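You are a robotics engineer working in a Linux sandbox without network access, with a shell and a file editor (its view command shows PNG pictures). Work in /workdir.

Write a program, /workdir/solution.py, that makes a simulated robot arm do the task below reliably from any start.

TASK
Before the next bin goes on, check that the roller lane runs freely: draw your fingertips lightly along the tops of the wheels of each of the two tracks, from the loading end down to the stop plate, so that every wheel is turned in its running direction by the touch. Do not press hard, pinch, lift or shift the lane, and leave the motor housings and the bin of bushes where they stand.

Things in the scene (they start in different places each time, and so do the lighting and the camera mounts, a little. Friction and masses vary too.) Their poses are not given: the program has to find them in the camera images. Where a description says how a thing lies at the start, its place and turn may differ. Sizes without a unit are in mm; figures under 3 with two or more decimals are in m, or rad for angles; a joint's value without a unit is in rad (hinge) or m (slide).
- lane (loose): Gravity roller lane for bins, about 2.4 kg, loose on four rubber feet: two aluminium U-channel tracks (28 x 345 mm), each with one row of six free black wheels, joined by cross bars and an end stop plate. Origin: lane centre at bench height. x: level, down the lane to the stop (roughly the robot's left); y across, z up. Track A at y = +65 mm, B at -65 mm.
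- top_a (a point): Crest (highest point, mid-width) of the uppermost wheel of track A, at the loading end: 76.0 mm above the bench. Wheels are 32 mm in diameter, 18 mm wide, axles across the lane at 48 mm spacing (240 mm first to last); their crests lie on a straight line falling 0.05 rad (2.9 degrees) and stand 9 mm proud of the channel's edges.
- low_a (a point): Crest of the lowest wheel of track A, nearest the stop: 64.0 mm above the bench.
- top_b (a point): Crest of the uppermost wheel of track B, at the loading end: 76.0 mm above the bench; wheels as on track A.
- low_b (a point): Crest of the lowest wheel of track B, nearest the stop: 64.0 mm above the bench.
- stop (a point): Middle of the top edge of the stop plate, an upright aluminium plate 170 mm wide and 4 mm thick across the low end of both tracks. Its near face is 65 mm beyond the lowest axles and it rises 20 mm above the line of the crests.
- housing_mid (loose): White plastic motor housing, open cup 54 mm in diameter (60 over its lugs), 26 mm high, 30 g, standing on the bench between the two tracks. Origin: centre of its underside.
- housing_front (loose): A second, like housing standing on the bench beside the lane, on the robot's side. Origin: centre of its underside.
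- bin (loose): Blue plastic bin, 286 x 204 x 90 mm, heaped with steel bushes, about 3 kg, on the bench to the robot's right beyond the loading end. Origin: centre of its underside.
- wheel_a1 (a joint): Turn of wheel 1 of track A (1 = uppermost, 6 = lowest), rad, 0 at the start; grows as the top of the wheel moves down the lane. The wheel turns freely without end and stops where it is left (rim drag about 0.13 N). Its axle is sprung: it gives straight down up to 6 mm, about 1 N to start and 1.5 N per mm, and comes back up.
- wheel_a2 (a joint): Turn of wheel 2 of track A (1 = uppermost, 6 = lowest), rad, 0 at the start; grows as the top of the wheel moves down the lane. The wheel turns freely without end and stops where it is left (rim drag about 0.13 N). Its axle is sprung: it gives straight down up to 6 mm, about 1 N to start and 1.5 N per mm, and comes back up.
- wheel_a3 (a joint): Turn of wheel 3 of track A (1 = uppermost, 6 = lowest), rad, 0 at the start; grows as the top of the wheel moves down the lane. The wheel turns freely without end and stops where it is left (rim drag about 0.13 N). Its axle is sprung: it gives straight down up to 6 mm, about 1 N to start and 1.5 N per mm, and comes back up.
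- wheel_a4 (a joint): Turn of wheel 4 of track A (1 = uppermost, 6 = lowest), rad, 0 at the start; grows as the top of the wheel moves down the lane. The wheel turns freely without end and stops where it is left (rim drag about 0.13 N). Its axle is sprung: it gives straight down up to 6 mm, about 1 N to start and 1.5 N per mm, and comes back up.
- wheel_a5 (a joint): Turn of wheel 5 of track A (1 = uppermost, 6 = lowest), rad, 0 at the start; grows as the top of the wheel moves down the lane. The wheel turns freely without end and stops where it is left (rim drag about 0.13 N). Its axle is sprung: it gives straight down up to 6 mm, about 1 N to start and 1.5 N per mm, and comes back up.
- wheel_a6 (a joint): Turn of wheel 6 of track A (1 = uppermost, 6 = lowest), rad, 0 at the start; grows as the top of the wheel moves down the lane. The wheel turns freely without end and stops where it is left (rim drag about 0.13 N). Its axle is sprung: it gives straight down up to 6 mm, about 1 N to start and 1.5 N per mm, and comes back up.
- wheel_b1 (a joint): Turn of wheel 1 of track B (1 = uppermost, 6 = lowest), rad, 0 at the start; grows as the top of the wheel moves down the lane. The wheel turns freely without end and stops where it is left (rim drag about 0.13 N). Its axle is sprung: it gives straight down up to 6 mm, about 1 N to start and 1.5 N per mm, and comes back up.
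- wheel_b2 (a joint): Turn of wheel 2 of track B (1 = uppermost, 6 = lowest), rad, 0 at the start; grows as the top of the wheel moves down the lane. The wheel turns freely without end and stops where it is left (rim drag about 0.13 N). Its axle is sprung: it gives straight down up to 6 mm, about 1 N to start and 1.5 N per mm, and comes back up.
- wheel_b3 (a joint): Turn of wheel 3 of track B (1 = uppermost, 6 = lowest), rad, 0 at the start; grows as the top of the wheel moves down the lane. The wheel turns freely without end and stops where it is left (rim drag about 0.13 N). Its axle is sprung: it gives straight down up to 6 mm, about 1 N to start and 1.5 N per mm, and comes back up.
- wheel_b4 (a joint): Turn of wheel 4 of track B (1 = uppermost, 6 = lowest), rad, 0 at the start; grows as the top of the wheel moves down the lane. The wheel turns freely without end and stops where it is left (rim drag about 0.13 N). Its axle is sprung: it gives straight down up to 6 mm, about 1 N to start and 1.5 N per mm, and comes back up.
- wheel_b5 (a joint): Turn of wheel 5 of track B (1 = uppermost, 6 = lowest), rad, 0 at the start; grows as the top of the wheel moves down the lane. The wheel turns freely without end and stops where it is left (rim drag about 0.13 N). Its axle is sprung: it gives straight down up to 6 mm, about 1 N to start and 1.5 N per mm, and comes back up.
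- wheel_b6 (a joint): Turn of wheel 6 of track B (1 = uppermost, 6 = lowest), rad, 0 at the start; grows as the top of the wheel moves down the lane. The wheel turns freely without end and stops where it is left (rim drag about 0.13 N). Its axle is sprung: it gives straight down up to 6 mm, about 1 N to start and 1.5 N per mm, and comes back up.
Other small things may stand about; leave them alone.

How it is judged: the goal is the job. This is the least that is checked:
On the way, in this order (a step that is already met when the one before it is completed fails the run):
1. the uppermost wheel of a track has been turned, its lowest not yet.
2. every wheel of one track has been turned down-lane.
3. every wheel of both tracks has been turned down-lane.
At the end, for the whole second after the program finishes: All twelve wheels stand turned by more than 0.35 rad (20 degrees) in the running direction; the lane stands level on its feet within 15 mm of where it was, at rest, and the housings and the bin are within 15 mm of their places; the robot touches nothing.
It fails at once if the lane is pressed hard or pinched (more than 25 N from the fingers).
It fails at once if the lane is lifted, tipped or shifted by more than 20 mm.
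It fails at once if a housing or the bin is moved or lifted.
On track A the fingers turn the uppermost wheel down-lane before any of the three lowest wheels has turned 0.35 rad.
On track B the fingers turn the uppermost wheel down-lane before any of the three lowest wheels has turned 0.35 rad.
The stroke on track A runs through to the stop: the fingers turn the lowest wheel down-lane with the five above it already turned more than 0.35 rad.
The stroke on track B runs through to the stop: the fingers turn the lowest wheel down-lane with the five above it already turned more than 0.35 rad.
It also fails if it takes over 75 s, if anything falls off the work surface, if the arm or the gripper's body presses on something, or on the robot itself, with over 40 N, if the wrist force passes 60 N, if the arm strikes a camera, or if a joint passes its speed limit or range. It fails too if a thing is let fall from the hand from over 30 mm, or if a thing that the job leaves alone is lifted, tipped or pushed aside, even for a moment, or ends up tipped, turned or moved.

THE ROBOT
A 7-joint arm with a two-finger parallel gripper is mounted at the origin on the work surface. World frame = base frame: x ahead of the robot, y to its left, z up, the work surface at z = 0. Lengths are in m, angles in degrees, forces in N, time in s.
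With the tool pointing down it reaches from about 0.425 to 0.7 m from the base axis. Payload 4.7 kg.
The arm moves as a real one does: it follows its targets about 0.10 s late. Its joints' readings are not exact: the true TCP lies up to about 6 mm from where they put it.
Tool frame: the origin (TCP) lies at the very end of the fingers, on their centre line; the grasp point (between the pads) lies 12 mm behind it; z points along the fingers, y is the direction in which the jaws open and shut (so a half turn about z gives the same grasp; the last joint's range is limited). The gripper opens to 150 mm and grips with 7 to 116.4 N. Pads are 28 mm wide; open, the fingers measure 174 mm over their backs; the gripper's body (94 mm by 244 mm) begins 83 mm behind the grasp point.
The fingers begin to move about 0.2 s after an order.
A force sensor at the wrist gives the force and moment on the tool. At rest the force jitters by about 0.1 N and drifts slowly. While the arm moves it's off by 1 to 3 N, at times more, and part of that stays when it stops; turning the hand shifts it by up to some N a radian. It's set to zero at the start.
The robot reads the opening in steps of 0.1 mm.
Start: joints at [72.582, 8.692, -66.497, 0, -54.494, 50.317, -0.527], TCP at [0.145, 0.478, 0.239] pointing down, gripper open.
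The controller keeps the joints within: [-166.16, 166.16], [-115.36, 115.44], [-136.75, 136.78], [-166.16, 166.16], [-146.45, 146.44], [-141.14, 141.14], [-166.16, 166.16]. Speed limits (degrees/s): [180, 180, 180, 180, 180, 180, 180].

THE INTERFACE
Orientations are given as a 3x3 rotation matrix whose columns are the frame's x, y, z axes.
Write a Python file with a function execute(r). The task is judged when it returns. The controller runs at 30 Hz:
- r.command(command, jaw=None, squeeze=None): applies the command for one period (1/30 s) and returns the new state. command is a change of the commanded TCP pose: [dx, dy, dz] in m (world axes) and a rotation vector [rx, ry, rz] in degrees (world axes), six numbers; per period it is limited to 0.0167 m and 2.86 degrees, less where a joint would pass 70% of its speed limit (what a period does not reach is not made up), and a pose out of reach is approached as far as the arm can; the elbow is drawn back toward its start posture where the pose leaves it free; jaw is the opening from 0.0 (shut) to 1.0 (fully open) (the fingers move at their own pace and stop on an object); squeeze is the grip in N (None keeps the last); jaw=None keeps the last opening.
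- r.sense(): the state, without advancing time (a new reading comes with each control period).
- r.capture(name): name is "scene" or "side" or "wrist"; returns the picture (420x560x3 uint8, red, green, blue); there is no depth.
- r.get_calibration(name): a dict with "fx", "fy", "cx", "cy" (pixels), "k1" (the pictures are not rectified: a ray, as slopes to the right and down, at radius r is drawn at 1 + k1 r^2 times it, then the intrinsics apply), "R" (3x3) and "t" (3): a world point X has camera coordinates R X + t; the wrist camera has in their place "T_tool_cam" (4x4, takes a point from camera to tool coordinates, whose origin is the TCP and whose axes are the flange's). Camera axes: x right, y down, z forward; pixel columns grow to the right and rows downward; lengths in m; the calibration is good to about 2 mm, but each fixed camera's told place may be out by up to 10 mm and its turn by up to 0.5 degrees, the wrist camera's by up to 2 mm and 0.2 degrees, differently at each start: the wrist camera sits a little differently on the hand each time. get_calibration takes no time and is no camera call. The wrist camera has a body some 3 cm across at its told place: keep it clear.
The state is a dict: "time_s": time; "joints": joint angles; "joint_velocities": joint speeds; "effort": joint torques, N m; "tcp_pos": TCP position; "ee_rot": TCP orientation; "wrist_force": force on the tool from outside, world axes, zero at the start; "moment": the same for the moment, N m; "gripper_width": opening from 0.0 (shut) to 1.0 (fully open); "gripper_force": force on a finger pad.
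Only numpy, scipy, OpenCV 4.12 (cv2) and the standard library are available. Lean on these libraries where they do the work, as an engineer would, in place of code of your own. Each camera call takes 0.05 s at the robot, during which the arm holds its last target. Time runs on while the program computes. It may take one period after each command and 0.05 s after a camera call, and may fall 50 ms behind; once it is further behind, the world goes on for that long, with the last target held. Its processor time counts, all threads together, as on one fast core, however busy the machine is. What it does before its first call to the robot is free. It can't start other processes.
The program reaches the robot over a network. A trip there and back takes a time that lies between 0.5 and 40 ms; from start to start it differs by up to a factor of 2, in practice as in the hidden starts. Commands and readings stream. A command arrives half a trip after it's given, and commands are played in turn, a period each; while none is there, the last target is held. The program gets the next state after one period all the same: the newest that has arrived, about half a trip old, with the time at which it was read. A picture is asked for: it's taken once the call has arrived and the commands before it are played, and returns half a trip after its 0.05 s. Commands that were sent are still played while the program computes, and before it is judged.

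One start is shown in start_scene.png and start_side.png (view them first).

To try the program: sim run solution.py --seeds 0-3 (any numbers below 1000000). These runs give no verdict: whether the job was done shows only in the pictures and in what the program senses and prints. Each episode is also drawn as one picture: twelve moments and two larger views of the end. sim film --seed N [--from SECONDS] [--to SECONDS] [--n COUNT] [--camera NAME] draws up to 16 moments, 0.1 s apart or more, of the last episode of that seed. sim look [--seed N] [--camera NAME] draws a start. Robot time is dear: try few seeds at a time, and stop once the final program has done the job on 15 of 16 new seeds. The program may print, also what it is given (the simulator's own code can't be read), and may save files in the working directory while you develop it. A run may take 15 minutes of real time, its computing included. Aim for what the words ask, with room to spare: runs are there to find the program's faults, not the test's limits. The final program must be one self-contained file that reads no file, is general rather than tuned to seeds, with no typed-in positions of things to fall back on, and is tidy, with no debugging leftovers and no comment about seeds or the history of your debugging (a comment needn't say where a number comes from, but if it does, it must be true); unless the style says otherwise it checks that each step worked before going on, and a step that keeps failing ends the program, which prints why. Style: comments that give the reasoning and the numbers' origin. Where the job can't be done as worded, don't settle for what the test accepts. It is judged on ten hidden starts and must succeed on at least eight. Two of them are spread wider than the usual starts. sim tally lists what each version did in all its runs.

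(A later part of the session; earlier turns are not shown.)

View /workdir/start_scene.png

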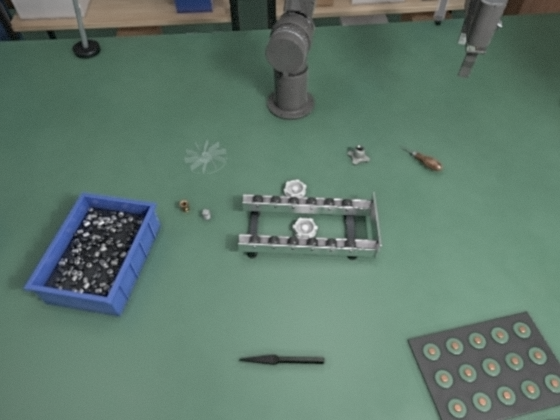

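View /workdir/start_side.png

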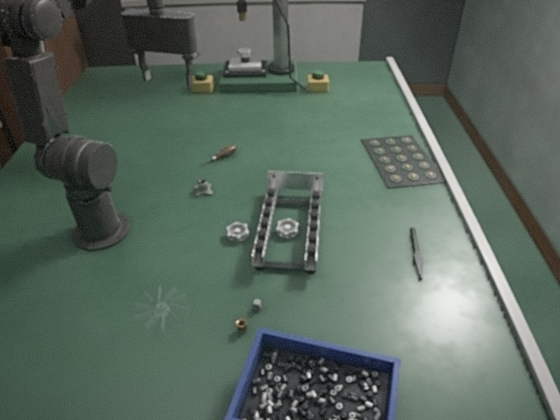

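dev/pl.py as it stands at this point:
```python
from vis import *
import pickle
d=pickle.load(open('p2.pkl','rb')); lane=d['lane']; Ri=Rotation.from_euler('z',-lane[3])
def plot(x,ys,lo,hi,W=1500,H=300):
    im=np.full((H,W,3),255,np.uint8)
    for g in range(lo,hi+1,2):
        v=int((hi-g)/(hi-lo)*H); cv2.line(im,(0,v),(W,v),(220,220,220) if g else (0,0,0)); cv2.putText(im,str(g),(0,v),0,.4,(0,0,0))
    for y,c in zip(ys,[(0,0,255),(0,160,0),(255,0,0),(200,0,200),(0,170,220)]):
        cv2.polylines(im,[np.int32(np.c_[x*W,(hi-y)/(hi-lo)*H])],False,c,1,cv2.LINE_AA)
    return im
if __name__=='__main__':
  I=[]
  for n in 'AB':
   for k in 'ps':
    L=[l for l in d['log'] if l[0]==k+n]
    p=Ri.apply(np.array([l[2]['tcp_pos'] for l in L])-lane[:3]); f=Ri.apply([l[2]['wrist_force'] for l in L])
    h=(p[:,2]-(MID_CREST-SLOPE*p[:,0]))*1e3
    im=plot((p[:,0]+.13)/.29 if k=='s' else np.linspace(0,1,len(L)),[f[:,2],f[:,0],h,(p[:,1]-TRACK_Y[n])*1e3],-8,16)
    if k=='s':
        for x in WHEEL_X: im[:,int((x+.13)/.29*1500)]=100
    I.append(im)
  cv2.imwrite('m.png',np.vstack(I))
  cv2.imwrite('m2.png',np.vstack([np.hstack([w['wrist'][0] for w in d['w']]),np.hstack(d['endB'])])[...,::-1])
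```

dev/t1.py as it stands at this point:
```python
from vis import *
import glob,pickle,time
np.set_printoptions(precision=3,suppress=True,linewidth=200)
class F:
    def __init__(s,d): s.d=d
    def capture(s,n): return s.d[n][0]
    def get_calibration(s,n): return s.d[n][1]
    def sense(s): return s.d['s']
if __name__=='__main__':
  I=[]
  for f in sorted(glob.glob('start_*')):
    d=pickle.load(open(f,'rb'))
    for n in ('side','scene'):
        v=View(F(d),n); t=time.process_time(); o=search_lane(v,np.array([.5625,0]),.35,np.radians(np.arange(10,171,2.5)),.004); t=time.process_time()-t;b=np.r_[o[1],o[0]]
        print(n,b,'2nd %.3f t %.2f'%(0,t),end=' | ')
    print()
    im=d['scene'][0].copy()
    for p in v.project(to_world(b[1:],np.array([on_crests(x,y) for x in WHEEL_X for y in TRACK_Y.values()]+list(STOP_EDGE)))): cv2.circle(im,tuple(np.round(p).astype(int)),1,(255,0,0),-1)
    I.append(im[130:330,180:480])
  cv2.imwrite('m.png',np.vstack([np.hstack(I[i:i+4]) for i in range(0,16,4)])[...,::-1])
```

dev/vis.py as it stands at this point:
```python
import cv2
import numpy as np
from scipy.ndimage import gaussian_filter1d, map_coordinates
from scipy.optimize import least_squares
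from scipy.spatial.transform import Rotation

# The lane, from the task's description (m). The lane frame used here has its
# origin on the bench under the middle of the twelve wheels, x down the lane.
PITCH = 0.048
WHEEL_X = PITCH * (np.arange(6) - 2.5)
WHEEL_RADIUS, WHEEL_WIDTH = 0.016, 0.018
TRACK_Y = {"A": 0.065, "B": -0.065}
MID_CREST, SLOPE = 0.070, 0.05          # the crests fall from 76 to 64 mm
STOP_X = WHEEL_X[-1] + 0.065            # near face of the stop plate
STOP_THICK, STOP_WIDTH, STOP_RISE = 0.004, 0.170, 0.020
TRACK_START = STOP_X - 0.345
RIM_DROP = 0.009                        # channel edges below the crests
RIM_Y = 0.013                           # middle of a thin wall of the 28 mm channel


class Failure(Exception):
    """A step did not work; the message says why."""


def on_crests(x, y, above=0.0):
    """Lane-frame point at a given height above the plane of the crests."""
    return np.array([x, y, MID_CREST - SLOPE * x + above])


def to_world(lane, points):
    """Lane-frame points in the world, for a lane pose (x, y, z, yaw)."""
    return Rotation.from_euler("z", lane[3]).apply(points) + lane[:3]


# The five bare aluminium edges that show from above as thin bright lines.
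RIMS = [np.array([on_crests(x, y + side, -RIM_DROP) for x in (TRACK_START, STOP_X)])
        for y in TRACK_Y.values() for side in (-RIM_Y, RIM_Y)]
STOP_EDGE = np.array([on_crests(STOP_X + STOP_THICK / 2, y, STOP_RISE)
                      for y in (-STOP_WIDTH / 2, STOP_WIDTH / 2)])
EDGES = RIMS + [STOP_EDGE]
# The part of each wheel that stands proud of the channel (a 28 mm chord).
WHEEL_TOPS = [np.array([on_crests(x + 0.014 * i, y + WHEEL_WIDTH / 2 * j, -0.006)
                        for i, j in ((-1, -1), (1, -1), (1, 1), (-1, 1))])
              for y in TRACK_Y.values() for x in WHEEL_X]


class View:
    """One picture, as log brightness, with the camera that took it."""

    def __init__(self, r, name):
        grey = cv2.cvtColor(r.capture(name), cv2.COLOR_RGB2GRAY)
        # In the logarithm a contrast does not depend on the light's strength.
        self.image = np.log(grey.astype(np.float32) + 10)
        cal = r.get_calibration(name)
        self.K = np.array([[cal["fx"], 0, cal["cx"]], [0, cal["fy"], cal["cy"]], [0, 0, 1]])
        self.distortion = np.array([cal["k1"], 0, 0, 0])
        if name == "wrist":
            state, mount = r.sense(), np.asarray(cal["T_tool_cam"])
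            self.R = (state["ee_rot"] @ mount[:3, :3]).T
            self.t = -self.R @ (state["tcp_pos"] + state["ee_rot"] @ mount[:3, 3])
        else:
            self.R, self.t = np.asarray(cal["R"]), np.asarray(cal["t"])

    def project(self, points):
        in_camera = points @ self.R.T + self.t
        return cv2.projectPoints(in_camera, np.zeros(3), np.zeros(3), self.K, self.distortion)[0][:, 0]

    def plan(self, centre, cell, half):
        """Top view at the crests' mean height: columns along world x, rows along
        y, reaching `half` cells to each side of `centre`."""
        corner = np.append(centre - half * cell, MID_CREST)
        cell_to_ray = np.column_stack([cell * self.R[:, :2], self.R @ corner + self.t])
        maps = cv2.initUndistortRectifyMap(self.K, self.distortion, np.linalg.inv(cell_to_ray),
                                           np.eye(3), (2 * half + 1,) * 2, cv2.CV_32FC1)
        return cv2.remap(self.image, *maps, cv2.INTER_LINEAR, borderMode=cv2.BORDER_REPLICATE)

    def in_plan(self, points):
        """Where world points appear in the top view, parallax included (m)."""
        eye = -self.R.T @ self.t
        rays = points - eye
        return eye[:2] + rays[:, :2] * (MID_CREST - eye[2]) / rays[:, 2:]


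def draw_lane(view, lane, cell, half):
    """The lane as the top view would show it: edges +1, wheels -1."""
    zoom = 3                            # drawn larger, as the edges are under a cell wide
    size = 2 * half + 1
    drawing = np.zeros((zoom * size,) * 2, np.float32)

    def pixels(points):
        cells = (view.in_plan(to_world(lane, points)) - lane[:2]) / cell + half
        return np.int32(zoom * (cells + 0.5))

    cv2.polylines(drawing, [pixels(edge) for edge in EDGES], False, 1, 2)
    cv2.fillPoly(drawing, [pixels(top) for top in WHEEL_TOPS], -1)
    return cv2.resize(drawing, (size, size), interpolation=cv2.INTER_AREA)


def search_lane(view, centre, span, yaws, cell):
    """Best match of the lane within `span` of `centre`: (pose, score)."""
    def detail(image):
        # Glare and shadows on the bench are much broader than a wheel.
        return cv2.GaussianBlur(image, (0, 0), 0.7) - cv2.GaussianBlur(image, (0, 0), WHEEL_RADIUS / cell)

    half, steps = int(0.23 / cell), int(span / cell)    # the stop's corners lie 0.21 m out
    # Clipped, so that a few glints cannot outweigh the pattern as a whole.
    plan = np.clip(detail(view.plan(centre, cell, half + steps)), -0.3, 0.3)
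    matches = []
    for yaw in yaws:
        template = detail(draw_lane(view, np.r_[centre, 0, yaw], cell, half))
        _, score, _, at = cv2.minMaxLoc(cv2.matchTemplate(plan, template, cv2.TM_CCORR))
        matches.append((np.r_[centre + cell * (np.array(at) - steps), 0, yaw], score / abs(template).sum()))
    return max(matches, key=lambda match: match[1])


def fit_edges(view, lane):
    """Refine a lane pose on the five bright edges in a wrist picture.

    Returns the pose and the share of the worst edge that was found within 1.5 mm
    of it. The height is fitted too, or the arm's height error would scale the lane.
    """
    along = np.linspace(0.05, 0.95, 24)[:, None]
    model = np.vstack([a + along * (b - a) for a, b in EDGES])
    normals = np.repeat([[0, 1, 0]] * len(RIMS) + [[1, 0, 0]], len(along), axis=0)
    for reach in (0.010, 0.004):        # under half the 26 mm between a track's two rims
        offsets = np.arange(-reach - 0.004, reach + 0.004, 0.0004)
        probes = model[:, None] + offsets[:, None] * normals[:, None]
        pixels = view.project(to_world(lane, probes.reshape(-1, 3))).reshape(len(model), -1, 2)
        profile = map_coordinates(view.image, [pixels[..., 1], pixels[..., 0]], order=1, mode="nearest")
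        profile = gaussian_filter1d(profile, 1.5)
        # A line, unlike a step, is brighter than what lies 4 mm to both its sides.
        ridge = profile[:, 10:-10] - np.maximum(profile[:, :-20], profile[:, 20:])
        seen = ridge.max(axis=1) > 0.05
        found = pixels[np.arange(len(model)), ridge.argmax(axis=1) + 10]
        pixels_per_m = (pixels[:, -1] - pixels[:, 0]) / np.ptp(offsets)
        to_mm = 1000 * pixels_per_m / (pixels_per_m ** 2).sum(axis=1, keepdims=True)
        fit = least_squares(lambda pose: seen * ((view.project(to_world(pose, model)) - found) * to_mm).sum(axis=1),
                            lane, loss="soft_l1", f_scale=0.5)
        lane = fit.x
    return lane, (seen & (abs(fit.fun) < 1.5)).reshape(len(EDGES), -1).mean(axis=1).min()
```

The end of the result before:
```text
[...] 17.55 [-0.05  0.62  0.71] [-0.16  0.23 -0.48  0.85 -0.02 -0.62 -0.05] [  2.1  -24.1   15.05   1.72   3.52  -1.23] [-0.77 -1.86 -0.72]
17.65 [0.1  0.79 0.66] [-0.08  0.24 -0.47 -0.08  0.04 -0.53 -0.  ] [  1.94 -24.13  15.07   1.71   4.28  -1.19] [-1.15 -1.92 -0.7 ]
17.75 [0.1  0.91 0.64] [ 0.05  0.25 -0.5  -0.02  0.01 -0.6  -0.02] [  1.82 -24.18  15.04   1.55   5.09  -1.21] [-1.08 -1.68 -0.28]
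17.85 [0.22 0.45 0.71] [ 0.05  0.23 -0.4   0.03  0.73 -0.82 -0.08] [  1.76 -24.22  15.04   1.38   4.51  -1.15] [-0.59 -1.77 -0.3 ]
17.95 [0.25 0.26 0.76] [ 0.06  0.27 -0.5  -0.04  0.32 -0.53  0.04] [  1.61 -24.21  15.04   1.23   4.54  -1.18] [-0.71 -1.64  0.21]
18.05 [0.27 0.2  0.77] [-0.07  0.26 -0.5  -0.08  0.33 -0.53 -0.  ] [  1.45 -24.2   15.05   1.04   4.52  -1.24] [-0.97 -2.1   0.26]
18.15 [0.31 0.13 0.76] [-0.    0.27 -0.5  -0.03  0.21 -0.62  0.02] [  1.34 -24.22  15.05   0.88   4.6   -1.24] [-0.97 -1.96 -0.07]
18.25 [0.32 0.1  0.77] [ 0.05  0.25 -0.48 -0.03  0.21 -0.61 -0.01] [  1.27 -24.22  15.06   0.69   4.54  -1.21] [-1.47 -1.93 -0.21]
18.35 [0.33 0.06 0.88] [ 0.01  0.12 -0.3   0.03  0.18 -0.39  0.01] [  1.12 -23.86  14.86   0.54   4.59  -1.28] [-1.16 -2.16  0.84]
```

```bash
cd /workdir; python3 - <<'E'
s=open('dev/vis.py').read()
head='''"""Check a roller lane by drawing the shut fingertips along both rows of wheels.

A fixed camera finds the lane roughly and the wrist camera finely. On each track
the fingers then touch the uppermost wheel to learn its height, back off, and run
down to the stop with the wheels' springs slightly compressed. The wrist force
must show a bump at every wheel, without the drag of a wheel that does not roll.
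"""
'''
s=head+s.replace('''

class Failure''','''SPRING_PRELOAD, SPRING_RATE = 1.0, 1500.0       # of an axle: N, N/m

PERIOD = 1 / 30
TIME_LIMIT = 75.0
FINGER = 0.012          # thickness of one finger: (174 - 150 mm) / 2
PRESS = 0.0022          # of the 6 mm spring travel: 4.3 N, ample against 0.13 N of rim drag
STROKE_SPEED = 0.03     # m/s; slow, so that the force sensor stays quiet
# A joint that reverses sticks, and the tips can dip 5 mm over the next 30 mm. The
# stroke therefore starts in free air, some 45 mm before it meets the first wheel.
STROKE_START = WHEEL_X[0] - 0.065
# Past the last wheel, but short of the plate by more than the arm's and camera's errors.
STROKE_END = STOP_X - FINGER - 0.016
TRAVEL_HEIGHT = 0.045   # above the crests: clears the stop plate by 25 mm
FORCE_GUARD = 14.0      # N; over the 10 N of a fully pressed spring, well under the 25 N limit


class Failure''').replace('''

# The five bare''','''

def to_lane(lane, points):
    return Rotation.from_euler("z", -lane[3]).apply(points - lane[:3])


# The five bare''').replace("mm channel\n\nSPRING","mm channel\nSPRING")
s+='''

class Arm:
    """Absolute, force-guarded moves on top of the robot's incremental commands."""

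    def __init__(self, r):
        self.r = r
        self.state = r.sense()
        self.force_zero = np.zeros(3)
        self.adopt_reading()

    def adopt_reading(self):
        """The commanded pose cannot be read; a settled arm's reading stands in for it."""
        self.position = np.array(self.state["tcp_pos"])
        self.rotation = Rotation.from_matrix(self.state["ee_rot"])

    @property
    def force(self):
        return self.state["wrist_force"] - self.force_zero

    def step(self, position, turn=(0, 0, 0), guarded=True):
        self.state = self.r.command(np.r_[position - self.position, turn], jaw=0.0, squeeze=10)
        self.position = position
        self.rotation = Rotation.from_rotvec(turn, degrees=True) * self.rotation
        if guarded and np.linalg.norm(self.force) > FORCE_GUARD:
            raise Failure(f"unexpected force of {np.linalg.norm(self.force):.0f} N")

    def hold(self, seconds):
        """Stand still; returns the mean force over the later half of the wait."""
        forces = []
        for _ in range(round(seconds / PERIOD)):
            self.step(self.position)
            forces.append(self.force)
        return np.mean(forces[len(forces) // 2:], axis=0)

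    def tare(self):
        self.force_zero = self.force_zero + self.hold(0.5)

    def move(self, lane, point, guarded=True):
        """Go to a lane-frame point, fingers down and jaws along the lane.

        That lays the 28 mm wide tips across the 18 mm wide wheels. The path is an
        arc about the base, since a long straight one would pass too close to it.
        """
        def cylindrical(p):
            return np.array([np.hypot(p[0], p[1]), np.arctan2(p[1], p[0]), p[2]])

        goal = to_world(lane, point)
        rotation = Rotation.from_euler("yz", [np.pi, lane[3] - np.pi / 2])
        turn = (rotation * self.rotation.inv()).as_rotvec(degrees=True)
        # On average under 0.22 m/s and 40 degrees/s: the peaks stay within a period's limits.
        seconds = 0.4 + max(np.linalg.norm(goal - self.position) / 0.22, np.linalg.norm(turn) / 40)
        u = np.linspace(0, 1, round(seconds / PERIOD) + 1)
        progress = u ** 3 * (10 - 15 * u + 6 * u ** 2)      # minimum jerk
        start, end = cylindrical(self.position), cylindrical(goal)
        for done, share in zip(progress[1:], np.diff(progress)):
            radius, angle, z = start + done * (end - start)
            self.step(np.array([radius * np.cos(angle), radius * np.sin(angle), z]), share * turn, guarded)

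    def lift(self, lane):
        """Straight up to the travel height; unguarded, as it is also the way out of a contact."""
        x, y, _ = to_lane(lane, self.position)
        self.move(lane, on_crests(x, y, TRAVEL_HEIGHT), guarded=False)

    def over(self, lane):
        """The tips as read: (place along the lane, height above the crests)."""
        x, y, z = to_lane(lane, self.state["tcp_pos"])
        return x, z - on_crests(x, y)[2]


def locate_lane(r, arm):
    """The lane's pose in the frame of the arm's own readings."""
    # From here the lane fills the part of the wrist picture that the hand leaves free.
    viewpoint = [0.012, 0.078, 0.225]
    for camera in ("scene", "side"):
        # Everywhere in reach ahead (0.425 to 0.7 m), within 80 degrees of the robot's left.
        lane = search_lane(View(r, camera), np.array([(0.425 + 0.7) / 2, 0]), 0.35,
                           np.radians(np.arange(10, 171, 2.5)), 0.004)
        previous = None
        for _ in range(3):
            arm.move(lane, viewpoint)
            arm.hold(0.5)
            arm.adopt_reading()
            view = View(r, "wrist")
            # Wide enough to undo a rough match that is a whole wheel out.
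            match = search_lane(view, lane[:2], 0.08, lane[3] + np.radians(np.arange(-6, 7, 1.5)), 0.002)
            fitted, support = fit_edges(view, match)
            if support < 0.5 or abs(fitted[2]) > 0.02:
                print(f"The wrist camera does not confirm the {camera} camera's lane "
                      f"(worst edge {support:.0%} found, height off by {1000 * fitted[2]:.0f} mm).")
                break
            lane, corners = fitted, to_world(fitted, np.vstack(RIMS))
            if previous is not None and abs(corners - previous).max() < 0.004:
                print(f"Lane at ({lane[0]:.3f}, {lane[1]:.3f}) m, heading {np.degrees(lane[3]):.1f} degrees, "
                      f"worst edge {support:.0%} found.")
                return lane
            previous = corners
    raise Failure("no two wrist pictures agreed on the lane's place")


def spring_travel(load):
    return max(load - SPRING_PRELOAD, 0) / SPRING_RATE


def touch_first_wheel(arm, lane, y):
    """How far above the camera's estimate the uppermost crest is felt (m)."""
    hover = on_crests(WHEEL_X[0], y, 0.012)
    arm.move(lane, on_crests(WHEEL_X[0], y, TRAVEL_HEIGHT))
    arm.move(lane, hover)
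    arm.tare()
    loads = [0.0]
    while np.mean(loads[-3:]) < 2.5:
        # Any lower and the thing touched could be the channel's edge.
        if to_lane(lane, arm.position)[2] < on_crests(WHEEL_X[0], y, -RIM_DROP)[2]:
            raise Failure("no wheel felt at the loading end")
        arm.step(arm.position - [0, 0, 0.006 * PERIOD])     # 6 mm/s overruns by 1 mm
        loads.append(arm.force[2])
    load = arm.hold(0.4)[2]
    crest = arm.over(lane)[1] + spring_travel(load)
    arm.move(lane, hover)
    if load < 1.5 * SPRING_PRELOAD:
        raise Failure("the touch on the first wheel did not last")
    return crest


def stroke(arm, lane, y, crest):
    """Draw the tips down one track. Returns rows of (x, load, drag)."""
    arm.move(lane, on_crests(STROKE_START, y, crest + 0.010))
    arm.move(lane, on_crests(STROKE_START, y, crest - PRESS))
    arm.tare()
    down_lane = np.array([np.cos(lane[3]), np.sin(lane[3]), 0])
    lowest = crest - 0.005              # with PRESS, still above the channel's edges
    trim, trace = 0.0, []
    for target in np.arange(STROKE_START, STROKE_END, STROKE_SPEED * PERIOD):
        arm.step(to_world(lane, on_crests(target, y, crest - PRESS + trim)))
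        x, height = arm.over(lane)
        load = arm.force[2]
        trace.append((x, load, -arm.force @ down_lane))
        # The readings' height error changes along the lane. While the flat of the
        # tips is on a wheel (some 20 periods) its spring gauges that error anew.
        if abs(x - WHEEL_X).min() < FINGER - 0.002:
            crest = max(crest + 0.04 * (height + spring_travel(load) - crest), lowest)
        # Integral action against joint friction; 3/s is stable with the arm's 0.1 s lag.
        trim = np.clip(trim + 3 * PERIOD * (crest - PRESS - height), -0.004, 0.006)
    arm.hold(0.2)
    return np.array(trace)


def check_wheels(track, trace):
    """Raise unless every wheel bore on the tips and rolled under them."""
    x, load, drag = trace.T
    smooth = gaussian_filter1d(load, 1)
    report = []
    for number, wheel in enumerate(WHEEL_X, 1):
        on_top, around = abs(x - wheel) < FINGER, abs(x - wheel) < 0.7 * PITCH
        if not on_top.any():
            raise Failure(f"wheel {number} was not reached")
        # Taken against the gaps beside the wheel, so sensor drift cannot pass for a touch.
        # The median shows contact over 12 mm or more, which rolls a wheel 0.75 rad.
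        bump = np.median(load[on_top]) - smooth[around].min()
        resistance = np.mean(drag[on_top])
        if bump < 2 * SPRING_PRELOAD:
            raise Failure(f"wheel {number} was not felt ({bump:.1f} N)")
        # Tips that slide on a stuck wheel drag with a good part of their load.
        if resistance > max(0.5 * bump, 2.0):
            raise Failure(f"wheel {number} drags ({resistance:.1f} N under {bump:.1f} N)")
        report.append(f"{bump:.1f}/{resistance:.1f}")
    print(f"Track {track}, load/drag on each wheel (N): {'  '.join(report)}")


def check_track(arm, lane, track):
    """Stroke a track from its top; if that fails, once more while there is time."""
    y = TRACK_Y[track]
    duration = (STROKE_END - STROKE_START) / STROKE_SPEED + 11      # with approach, touch and lift
    for _ in range(2):
        if arm.state["time_s"] + duration > TIME_LIMIT:
            raise Failure(f"no time left for track {track}")
        try:
            crest = touch_first_wheel(arm, lane, y)
            check_wheels(track, stroke(arm, lane, y, crest))
            return
        except Failure as why:
            print(f"Track {track}: {why}.")
        finally:
            arm.lift(lane)
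    raise Failure(f"track {track} failed twice")


def execute(r):
    arm = Arm(r)
    try:
        lane = locate_lane(r, arm)
        for track in TRACK_Y:
            check_track(arm, lane, track)
        arm.hold(0.3)
        print("The lane runs freely: all twelve wheels were felt and none dragged.")
    except Failure as why:
        print(f"Stopped: {why}.")
'''
s=s.replace('"""Best match of the lane within `span` of `centre`: (pose, score)."""','"""Pose of the lane\'s best match within `span` of `centre`."""').replace("key=lambda match: match[1])","key=lambda match: match[1])[0]")
open('solution.py','w').write(s)
E
cat > dev/wrap.py <<'E'


import pickle
_exec=execute; _stroke=stroke; D={'tr':[],'w':[]}
class _R:
    def __init__(s,r): s.r=r; s.log=[]
    def command(s,*a,**k): x=s.r.command(*a,**k); s.log.append(x); return x
    def sense(s): return s.r.sense()
    def get_calibration(s,n): return s.r.get_calibration(n)
    def capture(s,n):
        im=s.r.capture(n); D['w'].append({n:(im,s.r.get_calibration(n)),'s':s.r.sense()}); return im
def stroke(arm,lane,y,crest):
    print('z %.4f crest %.4f'%(lane[2],crest)); n=len(arm.r.log); D['lane']=lane
    try: return _stroke(arm,lane,y,crest)
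    finally: D['tr'].append((y,crest,arm.r.log[n:])); arm.r.capture('wrist')
def execute(r):
    _exec(_R(r)); l=D.get('lane',[0,0])
    pickle.dump(D,open('/workdir/dev/run_%.3f_%.3f.pkl'%(l[0],l[1]),'wb'))
E
cat > dev/pl2.py <<'E'
import sys; sys.path.insert(0,'/workdir')
from pl import plot
from solution import *
import pickle
I=[];J=[]
for fn in sys.argv[1:]:
    d=pickle.load(open(fn,'rb')); lane=d['lane']; Ri=Rotation.from_euler('z',-lane[3]); row=[]
    for y,c,L in d['tr'][:2]:
        L=L[45:]
        p=to_lane(lane,np.array([l['tcp_pos'] for l in L])); f=Ri.apply([l['wrist_force'] for l in L]); f-=f[:4].mean(0)
        h=(p[:,2]-(MID_CREST-SLOPE*p[:,0])-c)*1e3
        im=plot((p[:,0]+.2)/.37,[f[:,2],f[:,0],h,(p[:,1]-y)*1e3],-8,12,900,260)
        for x in WHEEL_X: im[:,int((x+.2)/.37*900)]=100
        row.append(im)
    I.append(np.hstack(row)); J.append(np.hstack([w['wrist'][0][:330] for w in d['w'][-3:]]))
cv2.imwrite('m.png',np.vstack(I)); cv2.imwrite('m2.png',np.vstack(J)[...,::-1])
E
cat solution.py dev/wrap.py > dev/s.py; sim run dev/s.py --seeds 0-3; cd dev; python3 pl2.py run_*
```

View /workdir/dev/m.png

View /workdir/dev/m2.png

```text
seed 0: ran (45.49 s, 0.17 s of it while the program computed)
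  peaks (forces smoothed over 0.04 s; joint_speed as a share of its limit): {'wrist_N': 5.34, 'joint_speed': 0.25}
  printed:
    Lane at (0.529, -0.138) m, heading 44.5 degrees, worst edge 92% found.
    z -0.0064 crest 0.0025
    Track A, load/drag on each wheel (N): 5.0/0.4  4.2/0.2  4.2/0.3  4.1/0.4  4.0/0.5  4.3/0.2
    z -0.0064 crest 0.0023
    Track B, load/drag on each wheel (N): 4.4/0.2  4.4/0.3  4.0/0.3  3.6/0.1  3.6/0.2  3.9/0.4
    The lane runs freely: all twelve wheels were felt and none dragged.
seed 1: ran (5.95 s, 0.28 s of it while the program computed)
  peaks (forces smoothed over 0.04 s; joint_speed as a share of its limit): {'wrist_N': 3.34, 'joint_speed': 0.24}
  printed:
    The wrist camera does not confirm the scene camera's lane (worst edge 8% found, height off by -5 mm).
    The wrist camera does not confirm the side camera's lane (worst edge 8% found, height off by -5 mm).
    Stopped: no two wrist pictures agreed on the lane's place.
seed 2: ran (6.67 s, 0.37 s of it while the program computed)
  peaks (forces smoothed over 0.04 s; joint_speed as a share of its limit): {'wrist_N': 4.46, 'joint_speed': 0.23}
  printed:
    The wrist camera does not confirm the scene camera's lane (worst edge 0% found, height off by -9 mm).
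    The wrist camera does not confirm the side camera's lane (worst edge 0% found, height off by -9 mm).
    Stopped: no two wrist pictures agreed on the lane's place.
seed 3: ran (6.72 s, 0.38 s of it while the program computed)
  peaks (forces smoothed over 0.04 s; joint_speed as a share of its limit): {'wrist_N': 4.01, 'joint_speed': 0.25}
  printed:
    The wrist camera does not confirm the scene camera's lane (worst edge 4% found, height off by -4 mm).
    The wrist camera does not confirm the side camera's lane (worst edge 4% found, height off by -5 mm).
    Stopped: no two wrist pictures agreed on the lane's place.
seed 0 drawn, picture: /workdir/pics/film_22_0.png
seed 1 drawn, picture: /workdir/pics/film_22_1.png
seed 2 drawn, picture: /workdir/pics/film_22_2.png
seed 3 drawn, picture: /workdir/pics/film_22_3.png
4 run
Traceback (most recent call last):
  File "/workdir/dev/pl2.py", line 7, in <module>
    d=pickle.load(open(fn,'rb')); lane=d['lane']; Ri=Rotation.from_euler('z',-lane[3]); row=[]
                                       ~^^^^^^^^
KeyError: 'lane'
```

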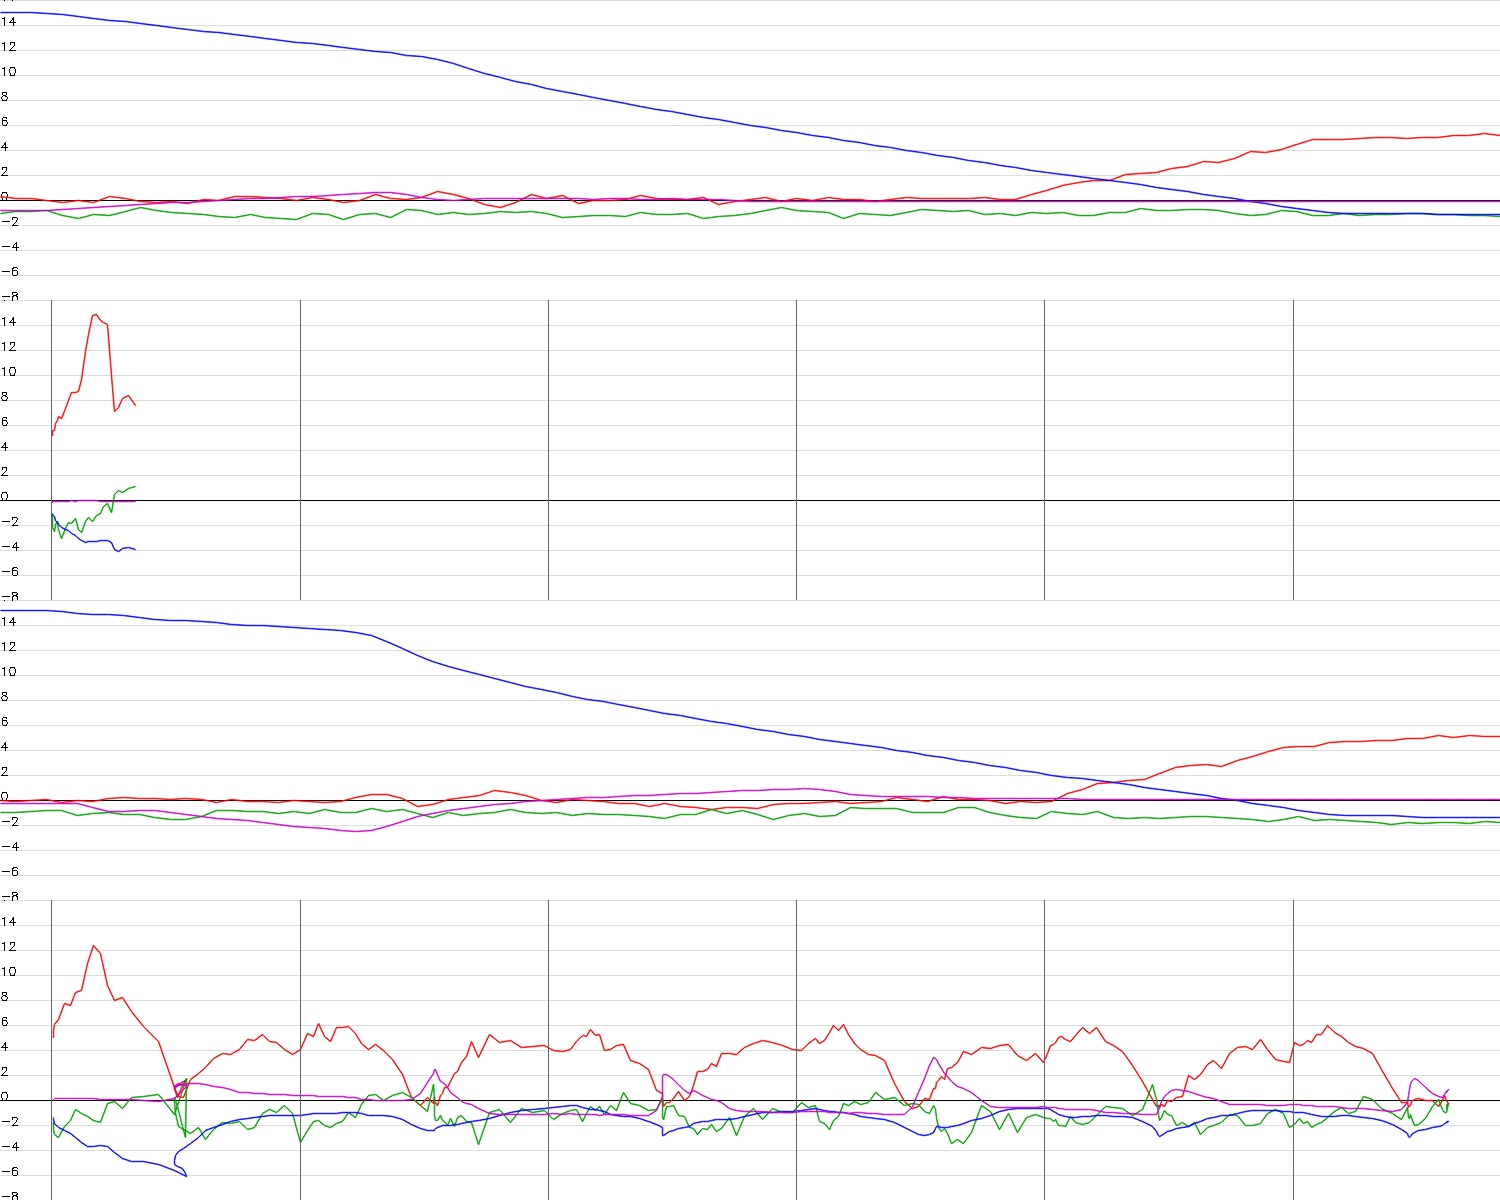

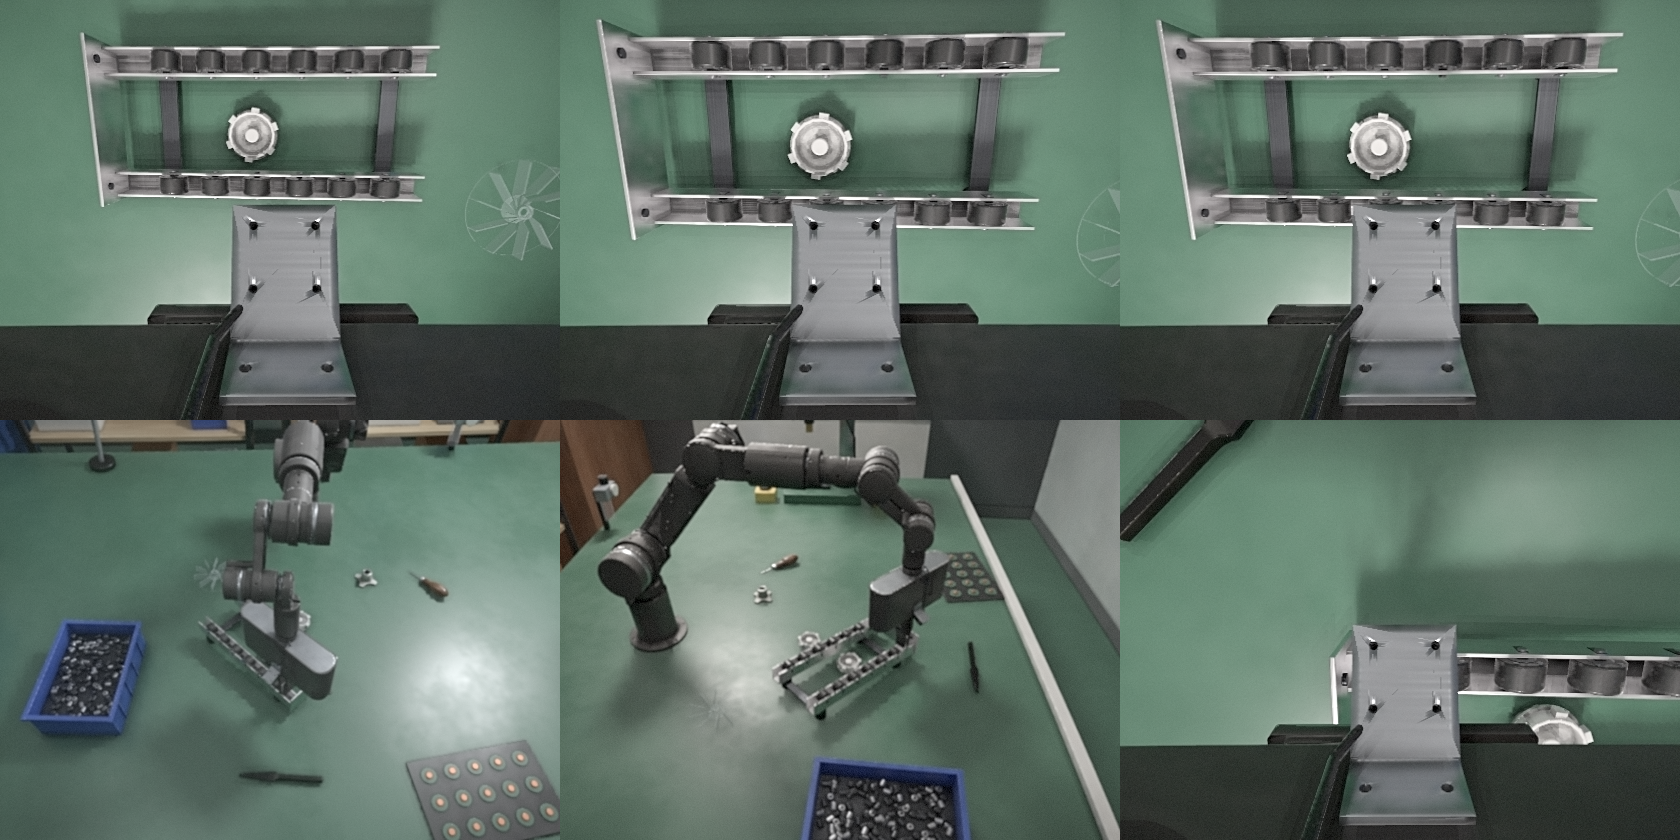

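```bash
cd /workdir/dev; ls; python3 pl2.py run_0.529*; cat > t2.py <<'E'
import sys; sys.path.insert(0,'/workdir')
from t1 import F
from solution import *
import pickle
d=pickle.load(open('run_0.000_0.000.pkl','rb'))
lane=search_lane(View(F(d['w'][0]),'scene'),np.array([.5625,0]),.35,np.radians(np.arange(10,171,2.5)),.004)
v=View(F(d['w'][1]),'wrist')
m=search_lane(v,lane[:2],.08,lane[3]+np.radians(np.arange(-6,7,1.5)),.002); f,s=fit_edges(v,m); print(lane,m,f,s)
im=cv2.resize(d['w'][1]['wrist'][0][:230,:,::-1],None,fx=3,fy=3,interpolation=cv2.INTER_CUBIC)
for a,b in EDGES:
    for p in v.project(to_world(f,np.linspace(a,b,10))): cv2.circle(im,tuple(np.int32(p*3+1.5)),2,(0,0,255),-1)
o=np.hstack([cv2.resize(cv2.imread(f'../pics/film_22_{i}.png')[675:,:600],(560,420)) for i in (1,2,3)])
cv2.imwrite('m2.png',np.vstack([im,o]))
E
python3 t2.py
```

View /workdir/dev/m2.png

View /workdir/dev/m.png

```text
m.png
m2.png
mot0.py
p0.py
p1.pkl
p1.py
p2.pkl
p2.py
pl.py
pl2.py
run_0.000_0.000.pkl
run_0.529_-0.138.pkl
s.py
start_1799188273207.pkl
start_1799188506116.pkl
start_1799188506132.pkl
start_1799188506470.pkl
start_1799188506499.pkl
start_1799188511556.pkl
start_1799188512249.pkl
start_1799188513389.pkl
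start_1799188513679.pkl
start_1799188518168.pkl
start_1799188518822.pkl
start_1799188520682.pkl
start_1799188520738.pkl
start_1799188524483.pkl
start_1799188525429.pkl
start_1799188527037.pkl
t1.py
vis.py
wrap.py
[ 0.562 -0.032  0.     1.833] [ 0.558 -0.038  0.     1.833] [ 0.558 -0.037 -0.004  1.836] 0.041666666666666664
```

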